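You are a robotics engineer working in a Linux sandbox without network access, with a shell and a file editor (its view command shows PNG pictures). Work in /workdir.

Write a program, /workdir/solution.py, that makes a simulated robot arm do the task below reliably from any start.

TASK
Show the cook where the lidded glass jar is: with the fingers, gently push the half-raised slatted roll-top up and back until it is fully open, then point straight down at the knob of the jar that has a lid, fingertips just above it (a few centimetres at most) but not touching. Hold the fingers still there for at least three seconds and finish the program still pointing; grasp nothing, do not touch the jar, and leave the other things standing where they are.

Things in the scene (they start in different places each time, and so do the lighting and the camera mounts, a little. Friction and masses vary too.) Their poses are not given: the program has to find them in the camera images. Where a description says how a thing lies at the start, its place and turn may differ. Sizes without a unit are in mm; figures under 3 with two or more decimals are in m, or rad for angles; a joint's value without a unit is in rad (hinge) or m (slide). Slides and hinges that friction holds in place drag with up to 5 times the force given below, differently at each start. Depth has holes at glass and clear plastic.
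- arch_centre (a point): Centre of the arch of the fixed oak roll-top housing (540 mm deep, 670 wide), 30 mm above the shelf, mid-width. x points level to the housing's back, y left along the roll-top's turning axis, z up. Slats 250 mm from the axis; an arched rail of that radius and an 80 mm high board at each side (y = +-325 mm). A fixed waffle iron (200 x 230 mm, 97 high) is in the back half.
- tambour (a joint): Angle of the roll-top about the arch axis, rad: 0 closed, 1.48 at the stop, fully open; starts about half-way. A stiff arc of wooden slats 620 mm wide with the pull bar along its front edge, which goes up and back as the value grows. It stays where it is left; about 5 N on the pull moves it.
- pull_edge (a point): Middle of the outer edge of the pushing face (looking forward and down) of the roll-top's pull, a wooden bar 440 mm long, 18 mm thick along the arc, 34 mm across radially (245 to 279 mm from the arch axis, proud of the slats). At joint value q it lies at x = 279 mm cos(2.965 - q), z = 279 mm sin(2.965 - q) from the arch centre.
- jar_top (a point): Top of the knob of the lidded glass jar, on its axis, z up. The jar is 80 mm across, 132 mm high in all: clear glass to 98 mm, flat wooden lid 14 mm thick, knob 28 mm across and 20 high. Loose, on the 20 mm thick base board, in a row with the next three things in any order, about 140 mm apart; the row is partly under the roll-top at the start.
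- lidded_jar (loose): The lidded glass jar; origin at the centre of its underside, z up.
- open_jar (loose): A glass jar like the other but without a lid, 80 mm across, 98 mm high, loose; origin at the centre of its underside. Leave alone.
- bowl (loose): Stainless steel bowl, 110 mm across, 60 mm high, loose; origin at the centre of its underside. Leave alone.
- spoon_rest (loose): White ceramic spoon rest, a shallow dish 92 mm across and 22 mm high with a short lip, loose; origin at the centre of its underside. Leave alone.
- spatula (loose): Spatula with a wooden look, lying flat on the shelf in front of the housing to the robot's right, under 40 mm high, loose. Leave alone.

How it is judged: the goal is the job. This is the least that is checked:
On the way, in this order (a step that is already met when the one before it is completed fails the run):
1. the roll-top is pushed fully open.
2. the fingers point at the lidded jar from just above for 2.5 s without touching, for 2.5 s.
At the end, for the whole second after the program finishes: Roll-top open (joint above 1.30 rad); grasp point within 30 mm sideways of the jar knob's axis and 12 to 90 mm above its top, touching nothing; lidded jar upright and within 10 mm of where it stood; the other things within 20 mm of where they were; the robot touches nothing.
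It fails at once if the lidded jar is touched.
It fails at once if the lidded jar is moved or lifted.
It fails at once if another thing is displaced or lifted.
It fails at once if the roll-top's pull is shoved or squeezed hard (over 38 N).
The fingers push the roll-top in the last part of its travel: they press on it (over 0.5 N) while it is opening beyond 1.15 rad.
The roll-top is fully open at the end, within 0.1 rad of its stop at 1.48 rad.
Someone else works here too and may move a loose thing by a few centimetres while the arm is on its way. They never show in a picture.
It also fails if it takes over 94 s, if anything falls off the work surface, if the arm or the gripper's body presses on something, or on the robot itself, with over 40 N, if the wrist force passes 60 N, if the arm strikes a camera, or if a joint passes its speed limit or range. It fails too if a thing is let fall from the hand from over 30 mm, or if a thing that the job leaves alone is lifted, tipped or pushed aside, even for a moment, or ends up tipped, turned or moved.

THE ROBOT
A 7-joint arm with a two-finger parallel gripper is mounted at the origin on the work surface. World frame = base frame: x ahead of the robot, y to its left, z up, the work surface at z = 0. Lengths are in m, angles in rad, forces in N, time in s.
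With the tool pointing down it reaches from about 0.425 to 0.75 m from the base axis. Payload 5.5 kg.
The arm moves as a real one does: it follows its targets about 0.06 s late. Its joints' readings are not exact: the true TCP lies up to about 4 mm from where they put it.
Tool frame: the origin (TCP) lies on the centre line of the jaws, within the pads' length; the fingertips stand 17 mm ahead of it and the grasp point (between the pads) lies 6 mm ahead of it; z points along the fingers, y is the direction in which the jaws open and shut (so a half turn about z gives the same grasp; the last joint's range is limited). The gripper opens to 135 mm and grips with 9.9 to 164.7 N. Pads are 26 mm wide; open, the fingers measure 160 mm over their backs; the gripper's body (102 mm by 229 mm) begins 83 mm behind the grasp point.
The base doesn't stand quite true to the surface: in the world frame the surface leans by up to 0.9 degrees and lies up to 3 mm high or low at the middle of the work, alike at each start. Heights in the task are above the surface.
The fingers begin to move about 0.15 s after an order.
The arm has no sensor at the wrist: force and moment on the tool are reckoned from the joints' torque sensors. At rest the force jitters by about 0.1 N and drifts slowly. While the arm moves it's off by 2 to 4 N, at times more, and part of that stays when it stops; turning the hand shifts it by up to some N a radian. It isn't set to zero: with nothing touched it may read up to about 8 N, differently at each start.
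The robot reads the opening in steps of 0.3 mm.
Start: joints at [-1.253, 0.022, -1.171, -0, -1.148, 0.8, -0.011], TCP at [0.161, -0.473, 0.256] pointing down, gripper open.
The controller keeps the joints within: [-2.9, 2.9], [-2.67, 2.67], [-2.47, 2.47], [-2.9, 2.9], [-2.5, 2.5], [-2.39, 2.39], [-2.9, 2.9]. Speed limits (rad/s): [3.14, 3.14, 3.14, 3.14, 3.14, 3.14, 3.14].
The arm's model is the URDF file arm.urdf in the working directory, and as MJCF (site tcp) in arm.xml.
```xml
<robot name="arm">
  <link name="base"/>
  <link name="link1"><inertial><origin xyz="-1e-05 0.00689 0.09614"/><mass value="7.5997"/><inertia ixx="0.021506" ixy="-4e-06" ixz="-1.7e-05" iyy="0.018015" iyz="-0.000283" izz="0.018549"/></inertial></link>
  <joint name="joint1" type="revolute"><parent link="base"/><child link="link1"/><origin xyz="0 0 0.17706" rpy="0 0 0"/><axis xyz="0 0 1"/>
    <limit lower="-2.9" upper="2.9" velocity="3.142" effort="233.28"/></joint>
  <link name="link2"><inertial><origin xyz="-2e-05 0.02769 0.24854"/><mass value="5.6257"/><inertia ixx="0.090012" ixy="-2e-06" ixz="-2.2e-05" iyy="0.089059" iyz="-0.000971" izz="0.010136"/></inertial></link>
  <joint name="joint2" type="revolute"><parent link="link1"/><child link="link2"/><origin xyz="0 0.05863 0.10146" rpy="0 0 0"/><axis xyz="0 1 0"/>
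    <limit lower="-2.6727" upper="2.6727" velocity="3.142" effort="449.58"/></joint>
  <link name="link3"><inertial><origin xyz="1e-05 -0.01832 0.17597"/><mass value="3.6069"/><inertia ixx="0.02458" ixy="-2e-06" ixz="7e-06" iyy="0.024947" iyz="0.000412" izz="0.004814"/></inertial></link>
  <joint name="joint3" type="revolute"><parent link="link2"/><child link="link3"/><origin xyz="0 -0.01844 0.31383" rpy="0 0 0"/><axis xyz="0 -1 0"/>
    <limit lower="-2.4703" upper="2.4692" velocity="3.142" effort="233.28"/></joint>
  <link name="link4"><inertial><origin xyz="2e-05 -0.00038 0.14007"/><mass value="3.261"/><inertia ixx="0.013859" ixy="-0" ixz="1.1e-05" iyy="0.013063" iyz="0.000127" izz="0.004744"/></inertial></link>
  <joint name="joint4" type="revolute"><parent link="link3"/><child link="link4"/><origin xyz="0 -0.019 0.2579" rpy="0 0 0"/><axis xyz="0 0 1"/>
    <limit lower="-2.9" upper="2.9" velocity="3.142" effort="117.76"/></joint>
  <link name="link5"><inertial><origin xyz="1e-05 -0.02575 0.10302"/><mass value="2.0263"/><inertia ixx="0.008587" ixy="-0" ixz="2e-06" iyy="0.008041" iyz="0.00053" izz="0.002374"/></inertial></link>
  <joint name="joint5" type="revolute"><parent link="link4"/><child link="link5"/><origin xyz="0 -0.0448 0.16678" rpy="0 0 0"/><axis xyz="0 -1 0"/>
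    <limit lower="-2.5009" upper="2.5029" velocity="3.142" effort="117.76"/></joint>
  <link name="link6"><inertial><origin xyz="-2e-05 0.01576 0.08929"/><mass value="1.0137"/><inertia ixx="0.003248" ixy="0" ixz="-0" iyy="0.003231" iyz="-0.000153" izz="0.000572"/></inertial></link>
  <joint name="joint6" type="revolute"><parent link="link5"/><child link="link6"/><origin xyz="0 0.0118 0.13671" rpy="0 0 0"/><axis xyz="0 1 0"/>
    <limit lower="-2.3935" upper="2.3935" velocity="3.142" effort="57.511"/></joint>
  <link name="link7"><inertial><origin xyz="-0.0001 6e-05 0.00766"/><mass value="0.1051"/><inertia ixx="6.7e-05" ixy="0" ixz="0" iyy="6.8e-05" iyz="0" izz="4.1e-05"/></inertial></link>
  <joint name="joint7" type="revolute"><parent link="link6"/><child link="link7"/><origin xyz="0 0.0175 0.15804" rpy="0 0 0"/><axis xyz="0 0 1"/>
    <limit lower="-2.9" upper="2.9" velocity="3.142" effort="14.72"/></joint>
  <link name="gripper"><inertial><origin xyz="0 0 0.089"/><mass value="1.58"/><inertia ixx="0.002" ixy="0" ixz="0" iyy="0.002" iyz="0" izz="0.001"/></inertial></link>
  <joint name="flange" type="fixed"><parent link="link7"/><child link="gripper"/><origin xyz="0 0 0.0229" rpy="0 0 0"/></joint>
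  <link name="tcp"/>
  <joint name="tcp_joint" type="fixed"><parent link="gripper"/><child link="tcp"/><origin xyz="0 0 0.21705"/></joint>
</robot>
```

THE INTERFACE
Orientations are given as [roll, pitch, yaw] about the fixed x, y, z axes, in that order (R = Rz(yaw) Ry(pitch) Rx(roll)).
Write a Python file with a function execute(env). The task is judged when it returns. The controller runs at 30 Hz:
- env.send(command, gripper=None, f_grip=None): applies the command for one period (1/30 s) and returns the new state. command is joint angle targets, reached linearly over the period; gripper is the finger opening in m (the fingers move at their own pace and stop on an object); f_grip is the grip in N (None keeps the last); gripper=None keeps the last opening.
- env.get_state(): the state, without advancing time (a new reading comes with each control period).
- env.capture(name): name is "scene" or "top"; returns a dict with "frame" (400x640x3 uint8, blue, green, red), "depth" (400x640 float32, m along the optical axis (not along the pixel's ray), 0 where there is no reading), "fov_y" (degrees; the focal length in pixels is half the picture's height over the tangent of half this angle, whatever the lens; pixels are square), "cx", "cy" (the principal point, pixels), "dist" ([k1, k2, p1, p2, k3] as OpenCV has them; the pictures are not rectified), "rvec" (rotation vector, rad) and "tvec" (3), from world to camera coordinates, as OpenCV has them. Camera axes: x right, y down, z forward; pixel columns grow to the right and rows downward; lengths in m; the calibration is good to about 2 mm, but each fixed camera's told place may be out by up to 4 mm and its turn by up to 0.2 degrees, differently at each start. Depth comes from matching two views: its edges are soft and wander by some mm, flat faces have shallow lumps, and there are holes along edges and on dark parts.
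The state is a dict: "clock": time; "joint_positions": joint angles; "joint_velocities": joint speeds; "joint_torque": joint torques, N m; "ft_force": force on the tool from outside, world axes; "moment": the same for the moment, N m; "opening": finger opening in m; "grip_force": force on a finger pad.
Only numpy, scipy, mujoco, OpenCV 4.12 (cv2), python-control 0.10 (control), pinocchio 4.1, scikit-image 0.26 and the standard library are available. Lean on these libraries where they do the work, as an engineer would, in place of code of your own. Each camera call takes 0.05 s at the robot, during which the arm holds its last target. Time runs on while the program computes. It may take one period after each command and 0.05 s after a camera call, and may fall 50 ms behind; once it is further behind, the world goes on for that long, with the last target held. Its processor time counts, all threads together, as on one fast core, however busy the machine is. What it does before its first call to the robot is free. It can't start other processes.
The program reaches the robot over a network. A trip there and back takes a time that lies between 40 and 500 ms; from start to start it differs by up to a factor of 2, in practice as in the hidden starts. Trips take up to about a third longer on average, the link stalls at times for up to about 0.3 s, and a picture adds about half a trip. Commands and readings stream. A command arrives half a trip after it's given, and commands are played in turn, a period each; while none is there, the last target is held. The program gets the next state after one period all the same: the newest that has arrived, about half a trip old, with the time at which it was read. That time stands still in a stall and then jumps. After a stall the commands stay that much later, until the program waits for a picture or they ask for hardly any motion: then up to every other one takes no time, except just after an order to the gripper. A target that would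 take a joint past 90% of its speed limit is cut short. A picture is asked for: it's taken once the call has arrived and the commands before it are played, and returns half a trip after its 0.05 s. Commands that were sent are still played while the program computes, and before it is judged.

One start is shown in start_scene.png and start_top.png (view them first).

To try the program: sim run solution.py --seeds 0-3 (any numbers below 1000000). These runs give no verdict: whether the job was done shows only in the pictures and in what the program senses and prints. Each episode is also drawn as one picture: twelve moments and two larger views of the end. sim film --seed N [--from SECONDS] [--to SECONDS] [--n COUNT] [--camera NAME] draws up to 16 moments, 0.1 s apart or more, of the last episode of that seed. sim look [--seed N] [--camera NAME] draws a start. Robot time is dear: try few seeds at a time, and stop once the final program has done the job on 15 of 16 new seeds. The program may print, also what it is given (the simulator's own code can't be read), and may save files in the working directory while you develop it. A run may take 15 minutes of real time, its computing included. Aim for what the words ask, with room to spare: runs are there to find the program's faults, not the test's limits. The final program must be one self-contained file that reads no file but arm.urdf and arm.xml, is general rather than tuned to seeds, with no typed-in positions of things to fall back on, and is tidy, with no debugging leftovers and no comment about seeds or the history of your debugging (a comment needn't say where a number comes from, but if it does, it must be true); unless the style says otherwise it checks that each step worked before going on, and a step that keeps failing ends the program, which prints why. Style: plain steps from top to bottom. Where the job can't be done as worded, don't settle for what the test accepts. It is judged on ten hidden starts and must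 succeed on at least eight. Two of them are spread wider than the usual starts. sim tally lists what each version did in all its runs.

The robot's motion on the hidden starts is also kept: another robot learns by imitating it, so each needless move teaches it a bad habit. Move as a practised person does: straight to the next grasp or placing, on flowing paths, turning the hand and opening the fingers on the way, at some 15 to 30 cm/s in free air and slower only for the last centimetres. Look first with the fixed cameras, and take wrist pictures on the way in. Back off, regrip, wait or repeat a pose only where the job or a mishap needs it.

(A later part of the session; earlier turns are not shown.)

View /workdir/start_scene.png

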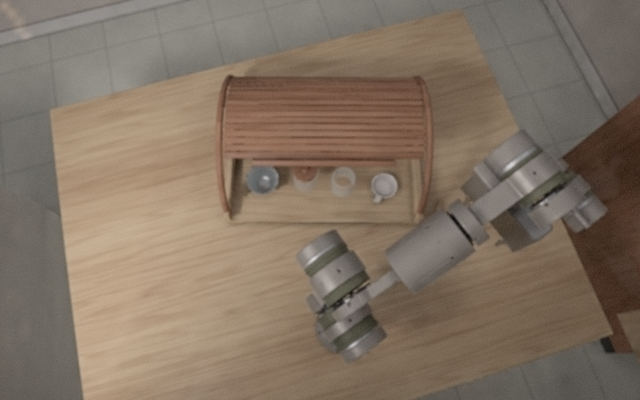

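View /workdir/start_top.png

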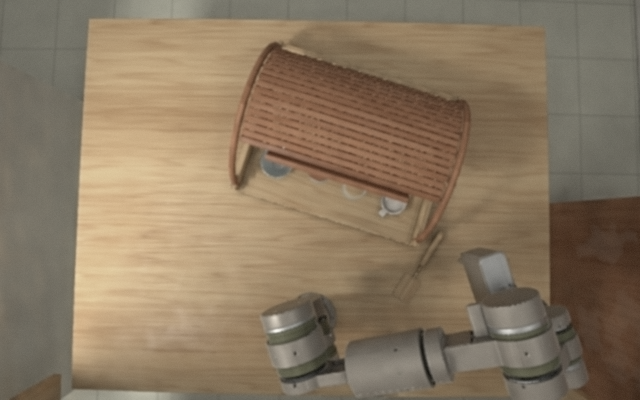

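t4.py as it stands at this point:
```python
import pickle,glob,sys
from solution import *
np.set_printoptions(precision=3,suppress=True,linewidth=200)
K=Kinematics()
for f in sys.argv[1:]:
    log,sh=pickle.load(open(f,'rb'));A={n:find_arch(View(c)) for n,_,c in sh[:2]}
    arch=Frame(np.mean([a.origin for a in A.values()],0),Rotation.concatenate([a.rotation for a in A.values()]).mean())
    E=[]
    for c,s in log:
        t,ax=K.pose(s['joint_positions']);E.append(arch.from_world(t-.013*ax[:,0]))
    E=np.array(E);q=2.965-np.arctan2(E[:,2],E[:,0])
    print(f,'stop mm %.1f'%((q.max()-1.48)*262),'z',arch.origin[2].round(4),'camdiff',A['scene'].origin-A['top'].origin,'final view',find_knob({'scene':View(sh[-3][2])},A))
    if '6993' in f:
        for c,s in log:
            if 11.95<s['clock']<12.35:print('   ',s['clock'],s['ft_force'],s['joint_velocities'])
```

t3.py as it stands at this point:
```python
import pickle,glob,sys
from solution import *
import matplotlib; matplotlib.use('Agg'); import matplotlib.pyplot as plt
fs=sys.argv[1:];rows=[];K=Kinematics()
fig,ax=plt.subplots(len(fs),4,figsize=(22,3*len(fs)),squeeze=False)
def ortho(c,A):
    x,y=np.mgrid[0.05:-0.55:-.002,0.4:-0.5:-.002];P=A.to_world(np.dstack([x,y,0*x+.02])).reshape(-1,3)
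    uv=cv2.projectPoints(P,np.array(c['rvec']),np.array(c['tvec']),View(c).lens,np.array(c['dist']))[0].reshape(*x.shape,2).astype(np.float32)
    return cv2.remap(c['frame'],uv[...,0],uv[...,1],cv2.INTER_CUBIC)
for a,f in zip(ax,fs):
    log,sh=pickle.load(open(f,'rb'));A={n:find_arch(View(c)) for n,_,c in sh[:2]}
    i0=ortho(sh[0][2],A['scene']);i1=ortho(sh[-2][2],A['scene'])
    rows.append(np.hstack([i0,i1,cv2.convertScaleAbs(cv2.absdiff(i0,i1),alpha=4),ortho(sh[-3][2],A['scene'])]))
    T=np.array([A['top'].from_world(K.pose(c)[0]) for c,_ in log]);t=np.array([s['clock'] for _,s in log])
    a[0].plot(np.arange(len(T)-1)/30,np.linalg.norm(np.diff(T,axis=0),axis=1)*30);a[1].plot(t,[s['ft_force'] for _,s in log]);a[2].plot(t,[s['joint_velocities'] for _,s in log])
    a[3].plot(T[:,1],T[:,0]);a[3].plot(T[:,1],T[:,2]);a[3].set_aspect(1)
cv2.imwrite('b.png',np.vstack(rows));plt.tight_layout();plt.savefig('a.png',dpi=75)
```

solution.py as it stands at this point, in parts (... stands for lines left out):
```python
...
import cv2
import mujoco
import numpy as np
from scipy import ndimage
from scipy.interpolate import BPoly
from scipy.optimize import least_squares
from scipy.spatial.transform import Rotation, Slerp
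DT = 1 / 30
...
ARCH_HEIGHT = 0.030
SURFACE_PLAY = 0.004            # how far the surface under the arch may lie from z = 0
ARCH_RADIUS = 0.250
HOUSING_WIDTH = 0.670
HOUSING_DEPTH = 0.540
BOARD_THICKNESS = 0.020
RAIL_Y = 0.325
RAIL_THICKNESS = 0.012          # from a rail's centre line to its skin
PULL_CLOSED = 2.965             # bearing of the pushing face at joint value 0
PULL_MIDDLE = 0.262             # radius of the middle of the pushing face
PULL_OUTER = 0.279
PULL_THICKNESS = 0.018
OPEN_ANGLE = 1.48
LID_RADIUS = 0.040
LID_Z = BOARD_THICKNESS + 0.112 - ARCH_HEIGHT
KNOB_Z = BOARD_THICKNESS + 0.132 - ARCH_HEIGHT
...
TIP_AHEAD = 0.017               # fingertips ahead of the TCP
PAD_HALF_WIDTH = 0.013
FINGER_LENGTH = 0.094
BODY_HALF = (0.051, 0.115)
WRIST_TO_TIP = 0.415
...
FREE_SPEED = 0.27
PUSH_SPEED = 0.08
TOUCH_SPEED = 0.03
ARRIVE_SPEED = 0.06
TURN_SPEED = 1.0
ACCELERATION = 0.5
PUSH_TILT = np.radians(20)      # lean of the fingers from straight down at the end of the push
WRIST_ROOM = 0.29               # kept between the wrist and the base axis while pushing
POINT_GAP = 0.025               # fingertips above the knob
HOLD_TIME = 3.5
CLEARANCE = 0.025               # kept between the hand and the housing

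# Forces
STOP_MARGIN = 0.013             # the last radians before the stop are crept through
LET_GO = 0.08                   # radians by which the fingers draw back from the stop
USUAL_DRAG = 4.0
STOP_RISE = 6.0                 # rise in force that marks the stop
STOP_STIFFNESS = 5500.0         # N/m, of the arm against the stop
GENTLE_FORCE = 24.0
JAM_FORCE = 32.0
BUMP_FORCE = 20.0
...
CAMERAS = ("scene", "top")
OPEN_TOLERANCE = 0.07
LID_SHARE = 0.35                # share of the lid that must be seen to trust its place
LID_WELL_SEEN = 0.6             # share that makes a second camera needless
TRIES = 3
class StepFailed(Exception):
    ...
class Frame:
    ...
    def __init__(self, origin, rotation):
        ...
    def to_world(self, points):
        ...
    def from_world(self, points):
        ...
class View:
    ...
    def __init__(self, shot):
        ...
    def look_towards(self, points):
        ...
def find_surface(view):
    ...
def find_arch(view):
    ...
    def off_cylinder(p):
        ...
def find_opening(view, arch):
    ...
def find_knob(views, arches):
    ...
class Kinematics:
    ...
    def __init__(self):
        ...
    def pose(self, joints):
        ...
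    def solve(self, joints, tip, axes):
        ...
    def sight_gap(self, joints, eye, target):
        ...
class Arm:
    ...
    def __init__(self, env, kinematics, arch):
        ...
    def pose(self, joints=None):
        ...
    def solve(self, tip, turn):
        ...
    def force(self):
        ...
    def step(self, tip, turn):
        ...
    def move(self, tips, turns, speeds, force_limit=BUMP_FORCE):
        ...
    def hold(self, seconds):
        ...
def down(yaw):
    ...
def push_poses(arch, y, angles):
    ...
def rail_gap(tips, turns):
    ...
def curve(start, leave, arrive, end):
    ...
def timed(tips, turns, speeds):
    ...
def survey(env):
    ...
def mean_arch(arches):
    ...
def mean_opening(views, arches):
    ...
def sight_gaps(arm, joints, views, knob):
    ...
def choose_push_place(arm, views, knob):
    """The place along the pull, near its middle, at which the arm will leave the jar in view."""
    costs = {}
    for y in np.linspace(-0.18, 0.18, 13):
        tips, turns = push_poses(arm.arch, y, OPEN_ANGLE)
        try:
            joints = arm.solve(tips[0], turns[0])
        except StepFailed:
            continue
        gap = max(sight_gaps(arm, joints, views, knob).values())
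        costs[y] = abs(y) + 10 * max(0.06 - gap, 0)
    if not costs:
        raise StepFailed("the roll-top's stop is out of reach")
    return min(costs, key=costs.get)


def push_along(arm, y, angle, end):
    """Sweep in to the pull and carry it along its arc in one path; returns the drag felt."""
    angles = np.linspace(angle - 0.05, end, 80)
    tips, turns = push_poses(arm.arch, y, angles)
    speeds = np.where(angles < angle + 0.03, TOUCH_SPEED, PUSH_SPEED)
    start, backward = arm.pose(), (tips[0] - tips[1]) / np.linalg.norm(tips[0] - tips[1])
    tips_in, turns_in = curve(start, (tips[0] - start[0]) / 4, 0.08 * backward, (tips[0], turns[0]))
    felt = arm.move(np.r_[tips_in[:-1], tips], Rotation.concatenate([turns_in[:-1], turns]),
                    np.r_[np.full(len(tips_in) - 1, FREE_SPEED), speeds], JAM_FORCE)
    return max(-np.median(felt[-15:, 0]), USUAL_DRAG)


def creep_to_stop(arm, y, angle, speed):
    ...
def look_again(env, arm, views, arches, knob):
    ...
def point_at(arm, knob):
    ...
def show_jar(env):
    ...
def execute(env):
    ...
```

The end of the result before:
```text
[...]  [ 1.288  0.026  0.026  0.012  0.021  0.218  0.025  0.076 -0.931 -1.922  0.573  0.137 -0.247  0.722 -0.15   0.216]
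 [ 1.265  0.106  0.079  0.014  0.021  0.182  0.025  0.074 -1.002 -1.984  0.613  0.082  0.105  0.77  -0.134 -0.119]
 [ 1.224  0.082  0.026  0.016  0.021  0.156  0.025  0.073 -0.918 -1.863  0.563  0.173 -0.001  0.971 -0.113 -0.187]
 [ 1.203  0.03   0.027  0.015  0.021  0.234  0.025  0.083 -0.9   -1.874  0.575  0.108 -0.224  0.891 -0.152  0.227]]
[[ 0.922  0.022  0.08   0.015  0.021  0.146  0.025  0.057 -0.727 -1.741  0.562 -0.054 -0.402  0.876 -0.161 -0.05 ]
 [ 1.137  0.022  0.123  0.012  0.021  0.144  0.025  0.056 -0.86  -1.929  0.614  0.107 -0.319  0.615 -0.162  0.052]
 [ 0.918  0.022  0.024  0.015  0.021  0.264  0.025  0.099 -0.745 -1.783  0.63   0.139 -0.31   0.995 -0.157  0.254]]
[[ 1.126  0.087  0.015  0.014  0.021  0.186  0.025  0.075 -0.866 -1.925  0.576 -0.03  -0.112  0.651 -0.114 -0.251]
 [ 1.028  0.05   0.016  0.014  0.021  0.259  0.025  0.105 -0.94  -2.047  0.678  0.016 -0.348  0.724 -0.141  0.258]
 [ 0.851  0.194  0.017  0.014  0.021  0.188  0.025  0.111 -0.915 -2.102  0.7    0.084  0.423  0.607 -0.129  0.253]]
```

```bash
cd /workdir; python3 - <<'E'
s=open('solution.py').read()
a='''    start, backward = arm.pose(), (tips[0] - tips[1]) / np.linalg.norm(tips[0] - tips[1])
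    tips_in, turns_in = curve(start, (tips[0] - start[0]) / 4, 0.08 * backward, (tips[0], turns[0]))
'''
b='''    start, from_front = arm.pose(), np.array([-0.08, 0, -0.02])
    tips_in, turns_in = curve(start, (tips[0] - start[0]) / 4, from_front, (tips[0], turns[0]))
'''
assert a in s
open('solution.py','w').write(s.replace(a,b))
E
OMP_NUM_THREADS=1 python3 stress.py | head -8
cat solution.py devtail.py > dev.py; sed 's/^WRIST_ROOM = 0.29/WRIST_ROOM = 0.44/' dev.py > dev_up.py; sim run dev_up.py --seeds 6; sim run dev.py --seeds 20-25
```

```text
jspeed rail_in rail_pt pull_in pull_out knob_in knob_pt sight q2 q3
[[ 0.546  0.02   0.015  0.006  0.021  0.084  0.025  0.014 -1.219 -2.153]
 [ 0.627  0.034  0.023  0.012  0.021  0.128  0.025  0.036 -1.019 -2.08 ]
 [ 0.927  0.107  0.032  0.015  0.021  0.179  0.025  0.065 -0.829 -1.885]
 [ 1.262  0.201  0.128  0.016  0.021  0.249  0.025  0.107 -0.515 -1.699]
 [ 2.34   0.206  0.171  0.016  0.021  0.266  0.025  0.128 -0.369 -1.55 ]]
[[ 2.34   0.061  0.107  0.006  0.021  0.139  0.025  0.043 -1.219 -2.153  0.574  0.167 -0.154  0.597 -0.112 -0.047]
 [ 1.404  0.033  0.026  0.013  0.021  0.218  0.025  0.076 -0.951 -1.901  0.573  0.137 -0.247  0.722 -0.15   0.216]
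seed 6: ran (20.19 s, 0.15 s of it while the program computed)
  peaks (forces smoothed over 0.04 s; joint_speed as a share of its limit): {'wrist_N': 16.78, 'joint_speed': 0.23}
  printed:
    Roll-top seen open at 1.45 rad.
    Pointing at the jar's knob, which is at [0.55  0.064 0.156].
    t_end 15.7167 shots [('scene', 0.3), ('top', 0.8), ('scene', 10.0), ('scene', 12.2)]
    q0 0.755 delay 0.44 [ 0.674 -0.019  0.035] first [-0.132  0.058  0.122] 0.5011600928074245
    rail gap 0.140 home [-0.005 -0.06   0.257] joints [ 0.11   0.161 -1.156 -0.005 -1.062  0.768  0.268]
    pointed [-0.136  0.058  0.122] after [-0.138  0.058  0.122] 0.7919566898685226
    data/d_0.6740.pkl
seed 6 drawn, picture: /workdir/pics/film_16_6.png
1 run
seed 20: ran (18.46 s, 0.16 s of it while the program computed)
  peaks (forces smoothed over 0.04 s; joint_speed as a share of its limit): {'wrist_N': 16.66, 'joint_speed': 0.28}
  printed:
    Roll-top seen open at 1.47 rad.
    Pointing at the jar's knob, which is at [ 0.411 -0.145  0.157].
    t_end 13.875 shots [('scene', 0.4), ('top', 0.9), ('scene', 8.1), ('scene', 10.4)]
    q0 0.854 delay 0.52 [ 0.57  -0.098  0.037] first [-0.14  -0.078  0.122] 0.8940448569218871
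    rail gap 0.114 home [-0.01  -0.18   0.258] joints [-0.341 -0.164 -1.452 -0.008 -1.218  0.64  -0.104]
    pointed [-0.146 -0.084  0.122] after [-0.142 -0.08   0.122] 0.8522815158546015
    data/d_0.5697.pkl
seed 21: ran (21.68 s, 0.16 s of it while the program computed)
  peaks (forces smoothed over 0.04 s; joint_speed as a share of its limit): {'wrist_N': 18.42, 'joint_speed': 0.29}
  printed:
    Roll-top seen open at 1.49 rad.
    Pointing at the jar's knob, which is at [0.496 0.053 0.15 ].
    t_end 16.5833 shots [('scene', 0.4), ('top', 0.9), ('top', 10.4), ('scene', 13.1)]
    q0 0.934 delay 0.56 [0.634 0.1   0.026] first [-0.122 -0.078  0.122] 0.8793503480278422
    rail gap 0.118 home [-0.006  0.181  0.258] joints [ 0.096  0.006 -1.32  -0.001 -1.13   0.691  0.365]
    pointed [-0.122 -0.08   0.122] after [-0.122 -0.078  0.122] 0.853828306264501
    data/d_0.6340.pkl
seed 22: ran (22.92 s, 0.15 s of it while the program computed)
  peaks (forces smoothed over 0.04 s; joint_speed as a share of its limit): {'wrist_N': 21.99, 'joint_speed': 0.2}
  printed:
    Roll-top seen open at 1.47 rad.
    Pointing at the jar's knob, which is at [0.53  0.192 0.153].
    t_end 17.3583 shots [('scene', 0.5), ('top', 1.2), ('scene', 11.0), ('scene', 13.9)]
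    q0 0.944 delay 0.70 [ 0.693 -0.054  0.032] first [-0.16   0.244  0.122] 0.8553750966744005
    rail gap 0.026 home [-0.003 -0.     0.257] joints [ 0.338  0.193 -1.131 -0.    -1.044  0.781 -0.47 ]
    pointed [-0.158  0.244  0.122] after [-0.158  0.242  0.122] 0.8824439288476411
    data/d_0.6935.pkl
seed 23: ran (21.98 s, 0.16 s of it while the program computed)
  peaks (forces smoothed over 0.04 s; joint_speed as a share of its limit): {'wrist_N': 16.8, 'joint_speed': 0.35}
  printed:
    Roll-top seen open at 1.46 rad.
    Pointing at the jar's knob, which is at [ 0.476 -0.05   0.152].
    t_end 17.025 shots [('scene', 0.4), ('top', 0.9), ('top', 10.9), ('scene', 13.5)]
    q0 0.946 delay 0.51 [0.62  0.03  0.029] first [-0.148 -0.07   0.122] 0.8515081206496519
    rail gap 0.128 home [-0.005  0.18   0.258] joints [-0.111 -0.047 -1.363 -0.005 -1.155  0.678 -0.193]
    pointed [-0.148 -0.07   0.122] after [-0.148 -0.068  0.122] 0.8569218870842998
    data/d_0.6199.pkl
seed 24: ran (22.03 s, 0.13 s of it while the program computed)
  peaks (forces smoothed over 0.04 s; joint_speed as a share of its limit): {'wrist_N': 19.23, 'joint_speed': 0.22}
  printed:
    Roll-top seen open at 1.47 rad.
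    Pointing at the jar's knob, which is at [0.509 0.156 0.149].
    t_end 16.7167 shots [('scene', 0.5), ('top', 1.2), ('scene', 10.7), ('scene', 13.2)]
    q0 0.917 delay 0.71 [0.654 0.124 0.027] first [-0.132  0.076  0.122] 0.8909512761020879
    rail gap 0.124 home [-0.005 -0.06   0.258] joints [ 0.289  0.105 -1.226 -0.002 -1.085  0.734  0.017]
    pointed [-0.132  0.074  0.122] after [-0.136  0.076  0.122] 0.7842227378190255
    data/d_0.6545.pkl
seed 25: ran (22.65 s, 0.12 s of it while the program computed)
  peaks (forces smoothed over 0.04 s; joint_speed as a share of its limit): {'wrist_N': 20.03, 'joint_speed': 0.28}
  printed:
    Roll-top seen open at 1.47 rad.
    Pointing at the jar's knob, which is at [ 0.463 -0.204  0.152].
    t_end 17.1917 shots [('scene', 0.4), ('top', 1.0), ('top', 10.8), ('scene', 13.7)]
    q0 0.960 delay 0.61 [0.635 0.022 0.025] first [-0.158 -0.234  0.122] 0.9102861562258313
    rail gap 0.028 home [-0.003  0.06   0.257] joints [-0.419  0.029 -1.293 -0.007 -1.121  0.704  0.344]
    pointed [-0.158 -0.234  0.122] after [-0.16  -0.234  0.122] 0.8894044856921886
    data/d_0.6345.pkl
seed 20 drawn, picture: /workdir/pics/film_22_20.png
seed 21 drawn, picture: /workdir/pics/film_22_21.png
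seed 22 drawn, picture: /workdir/pics/film_22_22.png
seed 23 drawn, picture: /workdir/pics/film_22_23.png
seed 24 drawn, picture: /workdir/pics/film_22_24.png
seed 25 drawn, picture: /workdir/pics/film_22_25.png
6 run
```

```bash
cd /workdir; F="data/d_0.6740.pkl data/d_0.5697.pkl data/d_0.6340.pkl data/d_0.6935.pkl data/d_0.6199.pkl data/d_0.6545.pkl data/d_0.6345.pkl"; python3 t4.py $F; python3 t3.py $F; python3 -c "
import cv2;i=cv2.imread('b.png')[:,:1350];cv2.imwrite('b.png',cv2.resize(i,None,fx=.7,fy=.7,interpolation=cv2.INTER_AREA))"; sed -n 1,75p solution.py
```

View /workdir/a.png

View /workdir/b.png

```text
data/d_0.6740.pkl stop mm 4.2 z 0.0402 camdiff [0.    0.007 0.011] final view (array([-0.122,  0.048,  0.122]), np.float64(0.06651198762567673))
data/d_0.5697.pkl stop mm -0.8 z 0.0333 camdiff [ 0.005 -0.    -0.007] final view (array([-0.152, -0.086,  0.122]), np.float64(0.09822119102861561))
data/d_0.6340.pkl stop mm 1.7 z 0.0272 camdiff [-0.001 -0.004  0.003] final view (array([-0.128, -0.08 ,  0.122]), np.float64(0.1299303944315545))
data/d_0.6935.pkl stop mm 4.9 z 0.0302 camdiff [-0.009  0.007 -0.003] final view (array([-0.184,  0.23 ,  0.122]), np.float64(0.17633410672853825))
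data/d_0.6199.pkl stop mm 3.2 z 0.0289 camdiff [-0.006  0.003 -0.001] final view (array([-0.154, -0.076,  0.122]), np.float64(0.09435421500386695))
data/d_0.6545.pkl stop mm 2.8 z 0.0265 camdiff [ 0.001 -0.009 -0.   ] final view (array([-0.128,  0.074,  0.122]), np.float64(0.12374323279195668))
data/d_0.6345.pkl stop mm 5.6 z 0.0277 camdiff [-0.001 -0.007  0.006] final view (array([-0.09 , -0.31 ,  0.122]), np.float64(1.4365678785432934e-18))
"""Push the roll-top fully open with closed fingers, then point down at the lidded jar.

Unless said otherwise, places are in the arch frame (origin at the arch centre, x to the
housing's back, y along the roll-top's axis, z up), and a hand pose is (fingertip, rotation).
"""
import cv2
import mujoco
import numpy as np
from scipy import ndimage
from scipy.interpolate import BPoly
from scipy.optimize import least_squares
from scipy.spatial.transform import Rotation, Slerp

DT = 1 / 30

# Housing and jar
ARCH_HEIGHT = 0.030
SURFACE_PLAY = 0.004            # how far the surface under the arch may lie from z = 0
ARCH_RADIUS = 0.250
HOUSING_WIDTH = 0.670
HOUSING_DEPTH = 0.540
BOARD_THICKNESS = 0.020
RAIL_Y = 0.325
RAIL_THICKNESS = 0.012          # from a rail's centre line to its skin
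PULL_CLOSED = 2.965             # bearing of the pushing face at joint value 0
PULL_MIDDLE = 0.262             # radius of the middle of the pushing face
PULL_OUTER = 0.279
PULL_THICKNESS = 0.018
OPEN_ANGLE = 1.48
LID_RADIUS = 0.040
LID_Z = BOARD_THICKNESS + 0.112 - ARCH_HEIGHT
KNOB_Z = BOARD_THICKNESS + 0.132 - ARCH_HEIGHT

# Hand
TIP_AHEAD = 0.017               # fingertips ahead of the TCP
PAD_HALF_WIDTH = 0.013
FINGER_LENGTH = 0.094
BODY_HALF = (0.051, 0.115)
WRIST_TO_TIP = 0.415

# Motion
FREE_SPEED = 0.27
PUSH_SPEED = 0.08
TOUCH_SPEED = 0.03
ARRIVE_SPEED = 0.06
TURN_SPEED = 1.0
ACCELERATION = 0.5
PUSH_TILT = np.radians(20)      # lean of the fingers from straight down at the end of the push
WRIST_ROOM = 0.29               # kept between the wrist and the base axis while pushing
POINT_GAP = 0.025               # fingertips above the knob
HOLD_TIME = 3.5
CLEARANCE = 0.025               # kept between the hand and the housing

# Forces
STOP_MARGIN = 0.013             # the last radians before the stop are crept through
LET_GO = 0.08                   # radians by which the fingers draw back from the stop
USUAL_DRAG = 4.0
STOP_RISE = 6.0                 # rise in force that marks the stop
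STOP_STIFFNESS = 5500.0         # N/m, of the arm against the stop
GENTLE_FORCE = 24.0
JAM_FORCE = 32.0
BUMP_FORCE = 20.0

# Checks
CAMERAS = ("scene", "top")
OPEN_TOLERANCE = 0.07
LID_SHARE = 0.35                # share of the lid that must be seen to trust its place
LID_WELL_SEEN = 0.6             # share that makes a second camera needless
TRIES = 3


class StepFailed(Exception):
    """A step of the job could not be done."""
```

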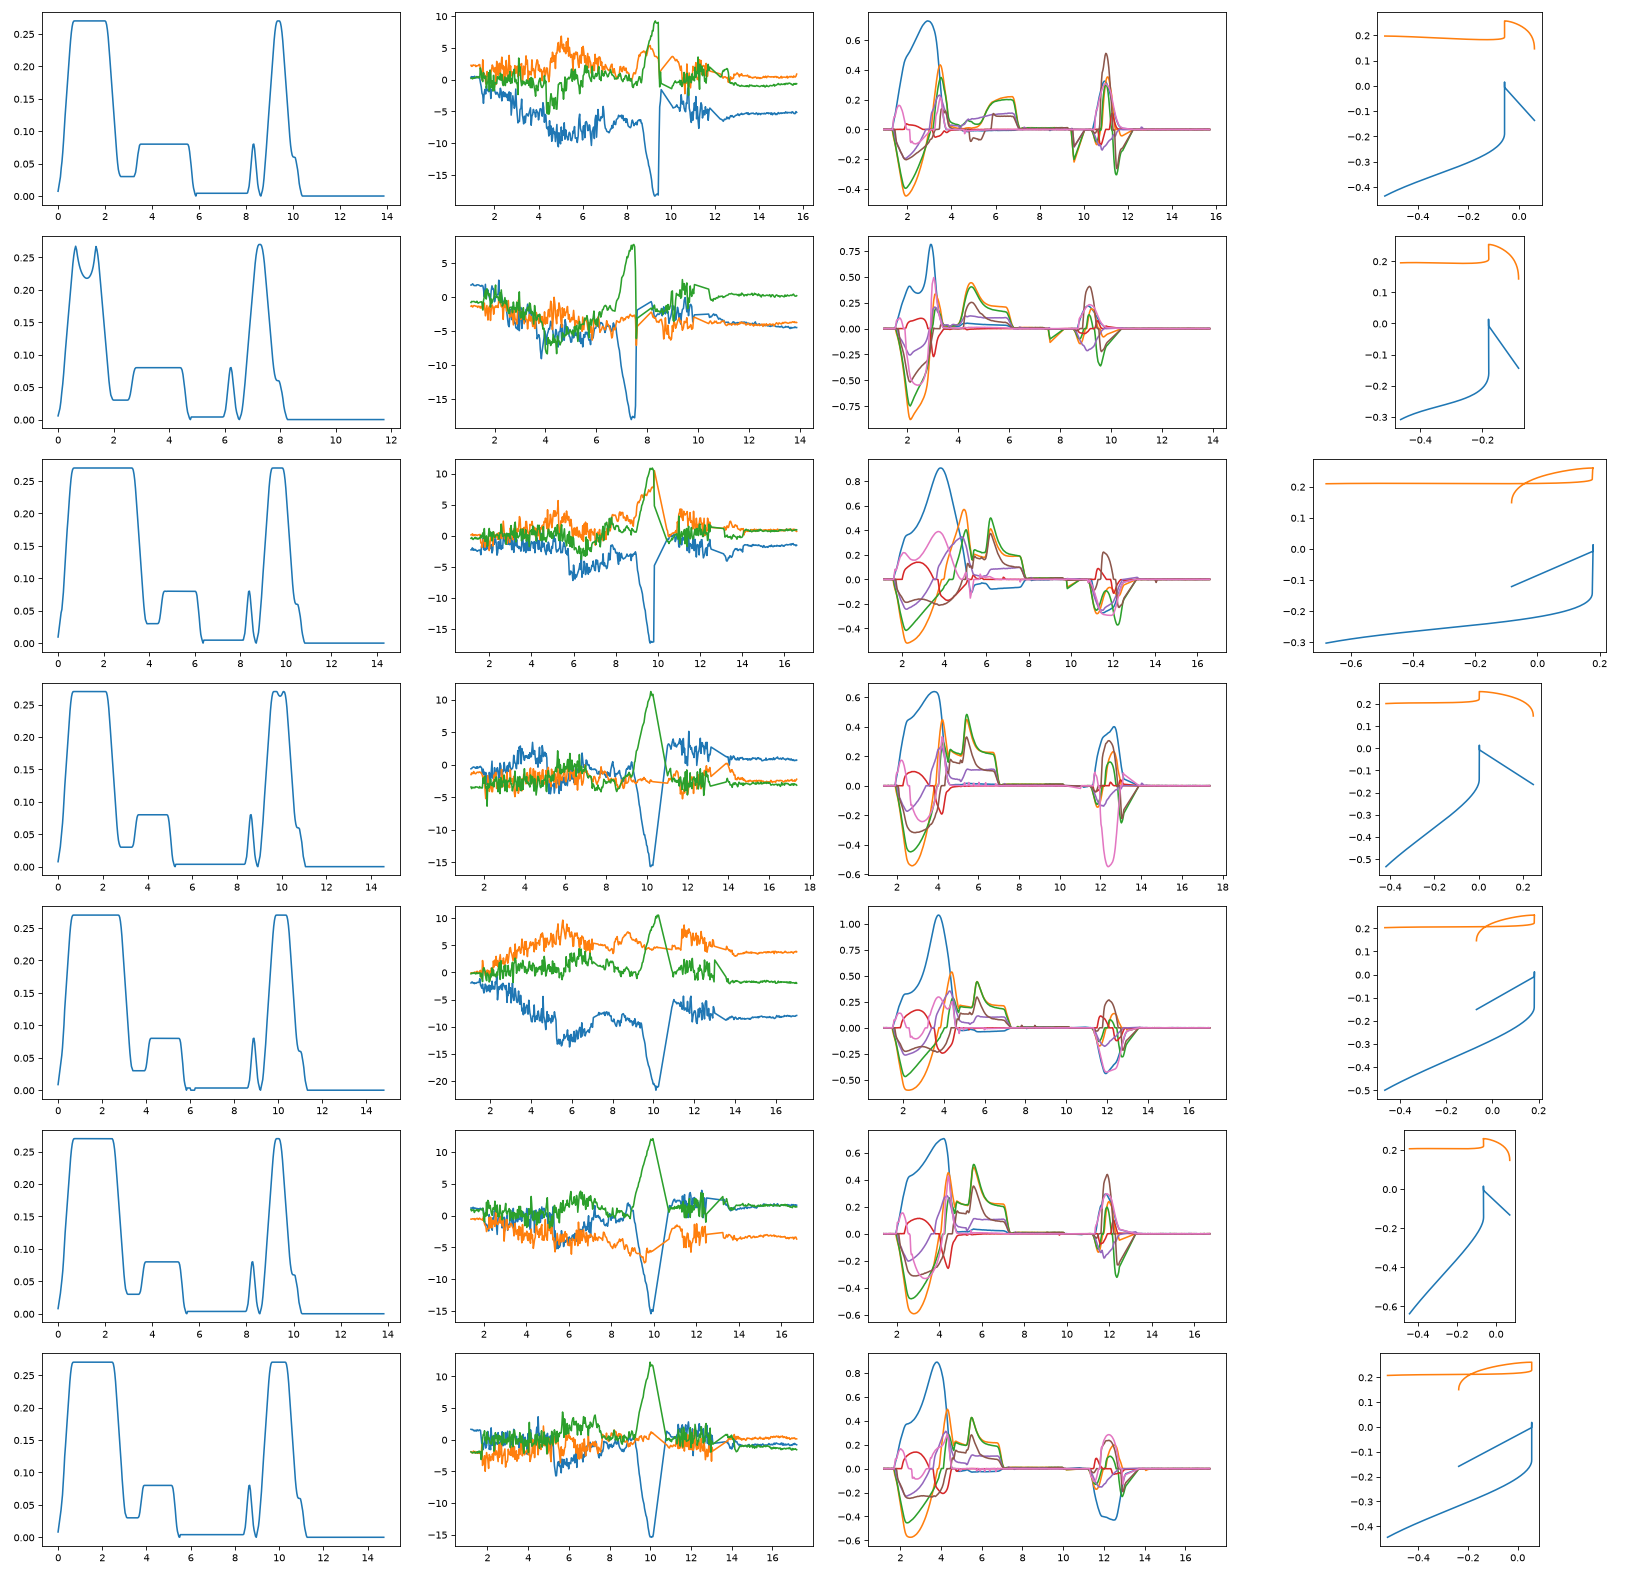

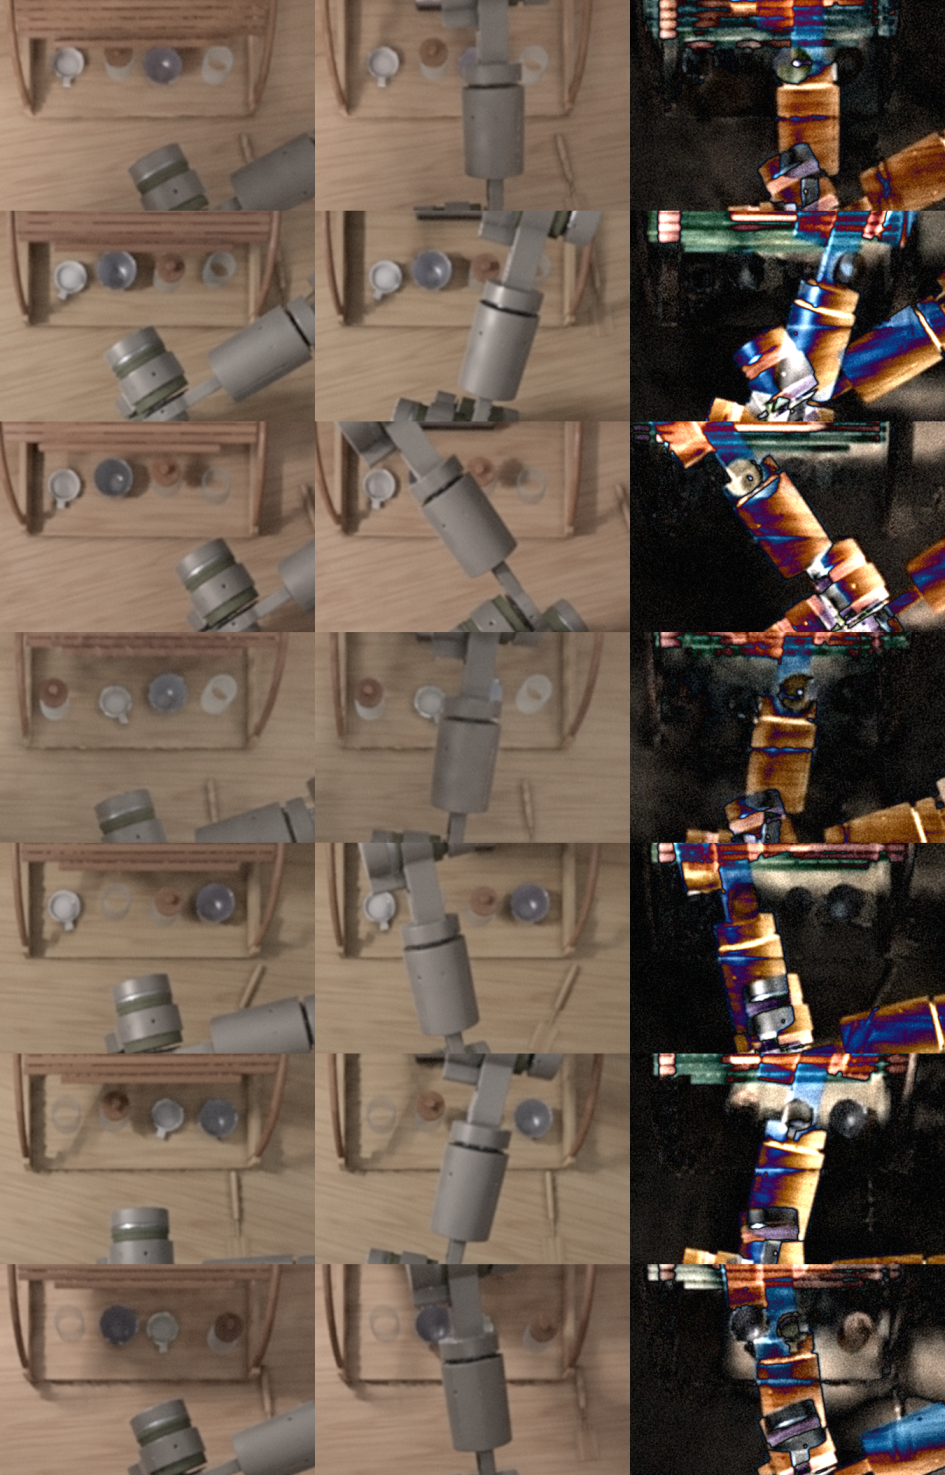

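```bash
cd /workdir; python3 - <<'E'
s=open('solution.py').read()
def rep(a,b):
    global s
    assert s.count(a)==1,a
    s=s.replace(a,b)
rep("        costs[y] = abs(y) + 10 * max(0.06 - gap, 0)\n","        route = abs(y - arm.pose()[0][1]) + abs(y - knob[1])\n        costs[y] = abs(y) + 0.5 * route + 10 * max(SIGHT_GAP - gap, 0)\n")
rep('"""The place along the pull, near its middle, at which the arm will leave the jar in view."""','"""Where along the pull to push: near its middle, on a short route, leaving the jar in view."""')
rep("TRIES = 3\n","SIGHT_GAP = 0.05                # wanted between the arm and a camera's line of sight to the jar\nTRIES = 3\n")
rep("# from a rail's centre line to its skin","# allowed from a rail's centre line to its skin")
rep("# Forces\n","# Meeting the stop, and force limits\n")
open('solution.py','w').write(s)
E
OMP_NUM_THREADS=1 python3 stress.py | head -7
cat solution.py > fault.py; cat >> fault.py <<'E'
_la=look_again;N=[0]
def look_again(*a):
    q,k,s=_la(*a);N[0]+=1;print('look',q,k,s)
    return (1.3,k,s) if N[0]==1 else (q,k,0) if N[0]==2 else (q,k+[0,-.04,0],s)
_pa=point_at
def point_at(arm,k):print('point',k);return _pa(arm,k)
E
sim run fault.py --seeds 4
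```

```text
jspeed rail_in rail_pt pull_in pull_out knob_in knob_pt sight q2 q3
[[ 0.522  0.02   0.015  0.011  0.021  0.084  0.025  0.007 -1.041 -2.133]
 [ 0.628  0.034  0.023  0.012  0.021  0.118  0.025  0.033 -0.992 -2.072]
 [ 0.925  0.114  0.032  0.015  0.021  0.175  0.025  0.054 -0.829 -1.882]
 [ 1.23   0.201  0.137  0.016  0.021  0.238  0.025  0.107 -0.524 -1.695]
 [ 1.404  0.206  0.171  0.016  0.021  0.264  0.025  0.128 -0.003 -1.236]]
[[ 1.404  0.033  0.026  0.013  0.021  0.218  0.025  0.076 -0.951 -1.901  0.573  0.137 -0.247  0.722 -0.15   0.216]
seed 4: ran (23.42 s, 0.12 s of it while the program computed)
  peaks (forces smoothed over 0.04 s; joint_speed as a share of its limit): {'wrist_N': 18.69, 'joint_speed': 0.29}
  printed:
    look 1.471459535964354 [-0.13   0.072  0.122] 0.8344934261407577
    look 1.4763177787129067 [-0.128  0.072  0.122] 0.8576952822892498
    Roll-top seen open at 1.48 rad.
    look 1.4642444790585383 [-0.128  0.074  0.122] 0.6272235112142304
    point [-0.128  0.034  0.122]
    point [-0.126  0.072  0.122]
    Pointing at the jar's knob, which is at [0.524 0.082 0.15 ].
seed 4 drawn, picture: /workdir/pics/film_23_4.png
1 run
```

```bash
cd /workdir; sim run solution.py --seeds 100-107 | grep -v drawn
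```

```text
seed 100: ran (15.72 s, 0.14 s of it while the program computed)
  peaks (forces smoothed over 0.04 s; joint_speed as a share of its limit): {'wrist_N': 21.68, 'joint_speed': 0.34}
  printed:
    Roll-top seen open at 1.47 rad.
    Pointing at the jar's knob, which is at [0.47  0.038 0.154].
seed 101: ran (17.82 s, 0.15 s of it while the program computed)
  peaks (forces smoothed over 0.04 s; joint_speed as a share of its limit): {'wrist_N': 21.58, 'joint_speed': 0.26}
  printed:
    Roll-top seen open at 1.47 rad.
    Pointing at the jar's knob, which is at [ 0.459 -0.065  0.149].
seed 102: ran (16.88 s, 0.14 s of it while the program computed)
  peaks (forces smoothed over 0.04 s; joint_speed as a share of its limit): {'wrist_N': 22.1, 'joint_speed': 0.3}
  printed:
    Roll-top seen open at 1.46 rad.
    Pointing at the jar's knob, which is at [ 0.614 -0.208  0.153].
seed 103: ran (19.57 s, 0.14 s of it while the program computed)
  peaks (forces smoothed over 0.04 s; joint_speed as a share of its limit): {'wrist_N': 17.04, 'joint_speed': 0.27}
  printed:
    Roll-top seen open at 1.45 rad.
    Pointing at the jar's knob, which is at [ 0.526 -0.298  0.154].
seed 104: ran (17.22 s, 0.1 s of it while the program computed)
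  peaks (forces smoothed over 0.04 s; joint_speed as a share of its limit): {'wrist_N': 19.73, 'joint_speed': 0.3}
  printed:
    Roll-top seen open at 1.47 rad.
    Pointing at the jar's knob, which is at [0.542 0.214 0.149].
seed 105: ran (17.63 s, 0.14 s of it while the program computed)
  peaks (forces smoothed over 0.04 s; joint_speed as a share of its limit): {'wrist_N': 16.6, 'joint_speed': 0.27}
  printed:
    Roll-top seen open at 1.46 rad.
    Pointing at the jar's knob, which is at [0.488 0.339 0.155].
seed 106: ran (18.27 s, 0.13 s of it while the program computed)
  peaks (forces smoothed over 0.04 s; joint_speed as a share of its limit): {'wrist_N': 18.9, 'joint_speed': 0.27}
  printed:
    Roll-top seen open at 1.48 rad.
    Pointing at the jar's knob, which is at [ 0.576 -0.374  0.149].
seed 107: ran (17.78 s, 0.13 s of it while the program computed)
  peaks (forces smoothed over 0.04 s; joint_speed as a share of its limit): {'wrist_N': 19.49, 'joint_speed': 0.22}
  printed:
    Roll-top seen open at 1.47 rad.
    Pointing at the jar's knob, which is at [ 0.565 -0.158  0.149].
8 run
```

```bash
cd /workdir; sim run solution.py --seeds 108-115 | grep -v drawn; python3 - <<'E'
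import cv2,glob,numpy as np
T=[]
for s in range(100,116):
    i=cv2.imread(sorted(glob.glob(f'pics/film_*_{s}.png'))[-1])
    a=cv2.resize(i[15:165,60:260],(260,195),interpolation=cv2.INTER_CUBIC);b=cv2.resize(i[705:1005,720:1120],(260,195),interpolation=cv2.INTER_AREA)
    t=np.hstack([a,b]);cv2.putText(t,str(s),(3,16),0,.6,(0,255,255),2);T.append(t)
T+=[0*T[0]]*2
cv2.imwrite('a.png',np.vstack([np.hstack(T[k:k+3]) for k in range(0,18,3)]))
E
sim tally
```

View /workdir/a.png

```text
seed 108: ran (16.38 s, 0.15 s of it while the program computed)
  peaks (forces smoothed over 0.04 s; joint_speed as a share of its limit): {'wrist_N': 19.42, 'joint_speed': 0.3}
  printed:
    Roll-top seen open at 1.47 rad.
    Pointing at the jar's knob, which is at [0.525 0.186 0.149].
seed 109: ran (17.08 s, 0.15 s of it while the program computed)
  peaks (forces smoothed over 0.04 s; joint_speed as a share of its limit): {'wrist_N': 16.07, 'joint_speed': 0.23}
  printed:
    Roll-top seen open at 1.48 rad.
    Pointing at the jar's knob, which is at [ 0.483 -0.07   0.153].
seed 110: ran (16.95 s, 0.15 s of it while the program computed)
  peaks (forces smoothed over 0.04 s; joint_speed as a share of its limit): {'wrist_N': 21.2, 'joint_speed': 0.29}
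  printed:
    Roll-top seen open at 1.47 rad.
    Pointing at the jar's knob, which is at [0.445 0.009 0.153].
seed 111: ran (17.77 s, 0.14 s of it while the program computed)
  peaks (forces smoothed over 0.04 s; joint_speed as a share of its limit): {'wrist_N': 21.41, 'joint_speed': 0.39}
  printed:
    Roll-top seen open at 1.48 rad.
    Pointing at the jar's knob, which is at [0.516 0.287 0.151].
seed 112: ran (17.12 s, 0.11 s of it while the program computed)
  peaks (forces smoothed over 0.04 s; joint_speed as a share of its limit): {'wrist_N': 19.82, 'joint_speed': 0.28}
  printed:
    Roll-top seen open at 1.46 rad.
    Pointing at the jar's knob, which is at [0.578 0.195 0.149].
seed 113: ran (17.26 s, 0.15 s of it while the program computed)
  peaks (forces smoothed over 0.04 s; joint_speed as a share of its limit): {'wrist_N': 16.89, 'joint_speed': 0.26}
  printed:
    Roll-top seen open at 1.46 rad.
    Pointing at the jar's knob, which is at [ 0.484 -0.077  0.155].
seed 114: ran (18.65 s, 0.14 s of it while the program computed)
  peaks (forces smoothed over 0.04 s; joint_speed as a share of its limit): {'wrist_N': 18.73, 'joint_speed': 0.23}
  printed:
    Roll-top seen open at 1.48 rad.
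    Pointing at the jar's knob, which is at [ 0.533 -0.38   0.155].
seed 115: ran (17.82 s, 0.13 s of it while the program computed)
  peaks (forces smoothed over 0.04 s; joint_speed as a share of its limit): {'wrist_N': 20.44, 'joint_speed': 0.35}
  printed:
    Roll-top seen open at 1.46 rad.
    Pointing at the jar's knob, which is at [0.525 0.25  0.149].
8 run
version 1, grab.py: 6 runs, on seeds 0-5; peak wrist force 0 N, highest fall 0 mm, largest shift of a thing to be left alone 0 mm
version 2, exp.py: 3 runs, on seeds 0-2; peak wrist force 19 N, highest fall 0 mm, largest shift of a thing to be left alone 0 mm
version 3, dev.py: 6 runs, on seeds 3-8; peak wrist force 19 N, highest fall 0 mm, largest shift of a thing to be left alone 0 mm
version 4, dev_up.py: 1 runs, on seeds 6; peak wrist force 17 N, highest fall 0 mm, largest shift of a thing to be left alone 0 mm
version 5, dev.py: 6 runs, on seeds 20-25; peak wrist force 22 N, highest fall 0 mm, largest shift of a thing to be left alone 0 mm
version 6, fault.py: 1 runs, on seeds 4; peak wrist force 19 N, highest fall 0 mm, largest shift of a thing to be left alone 0 mm
version 7, solution.py as it stands: 16 runs, on seeds 100-115; peak wrist force 22 N, highest fall 0 mm, largest shift of a thing to be left alone 0 mm
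```

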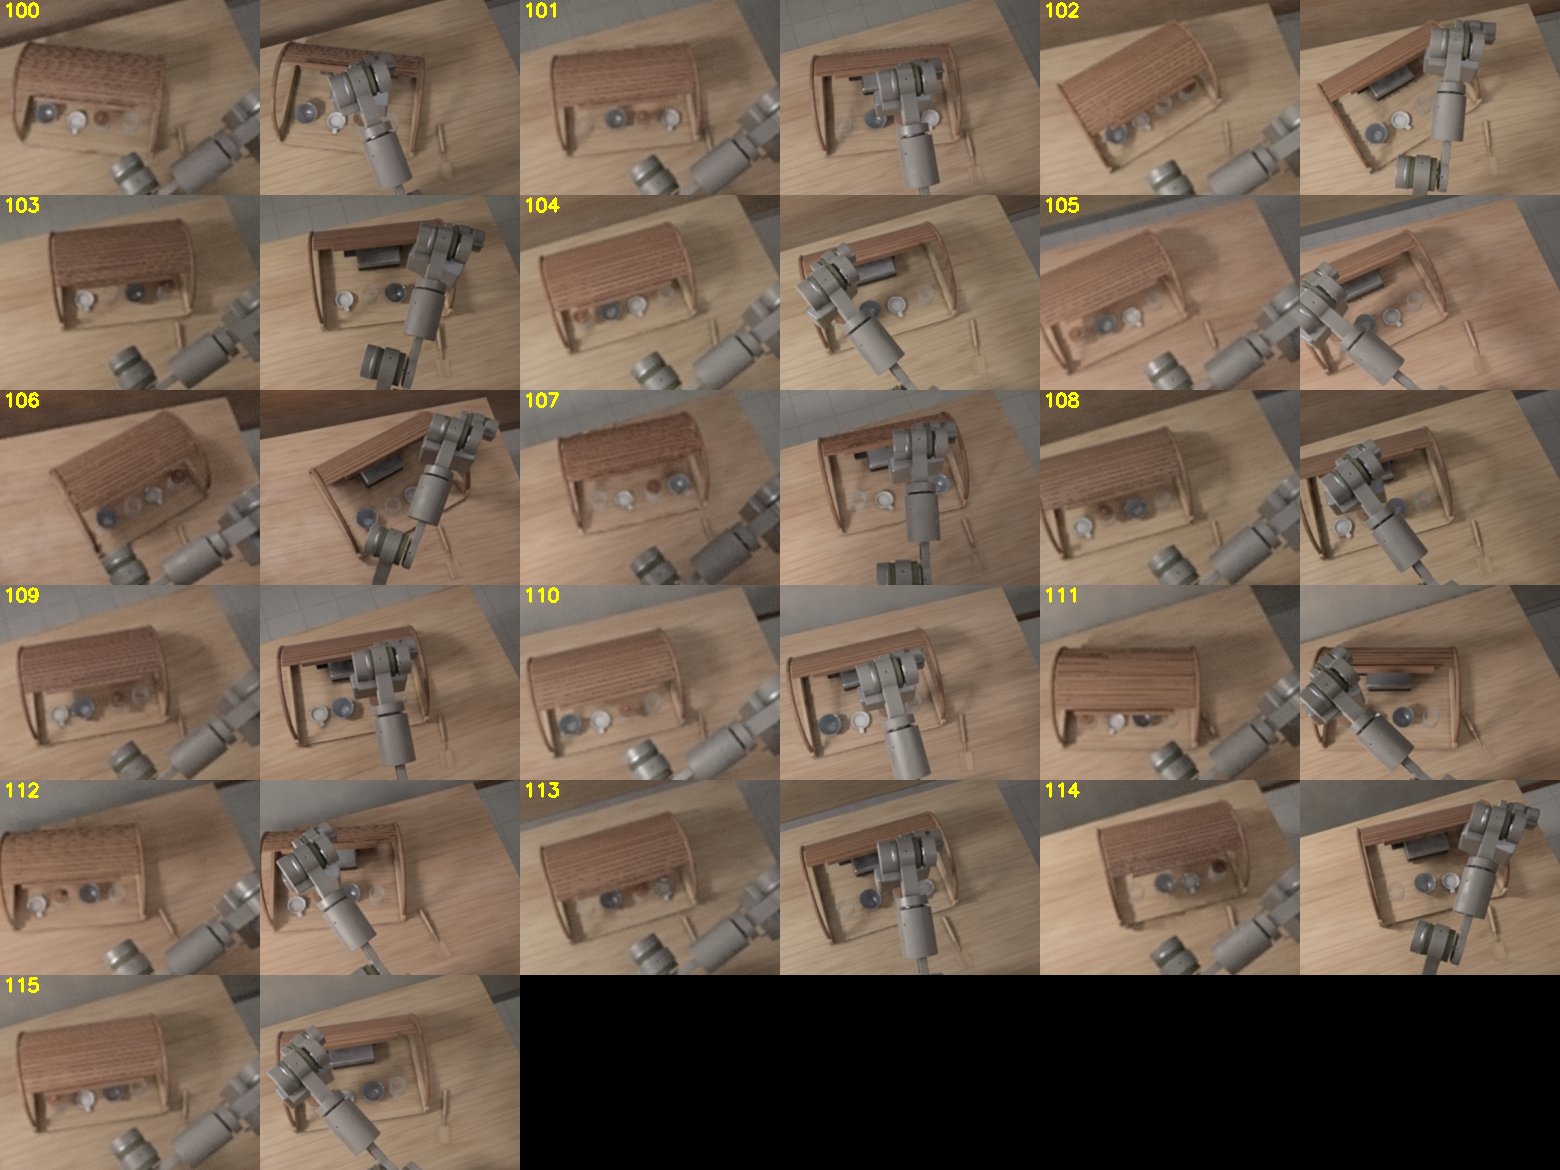

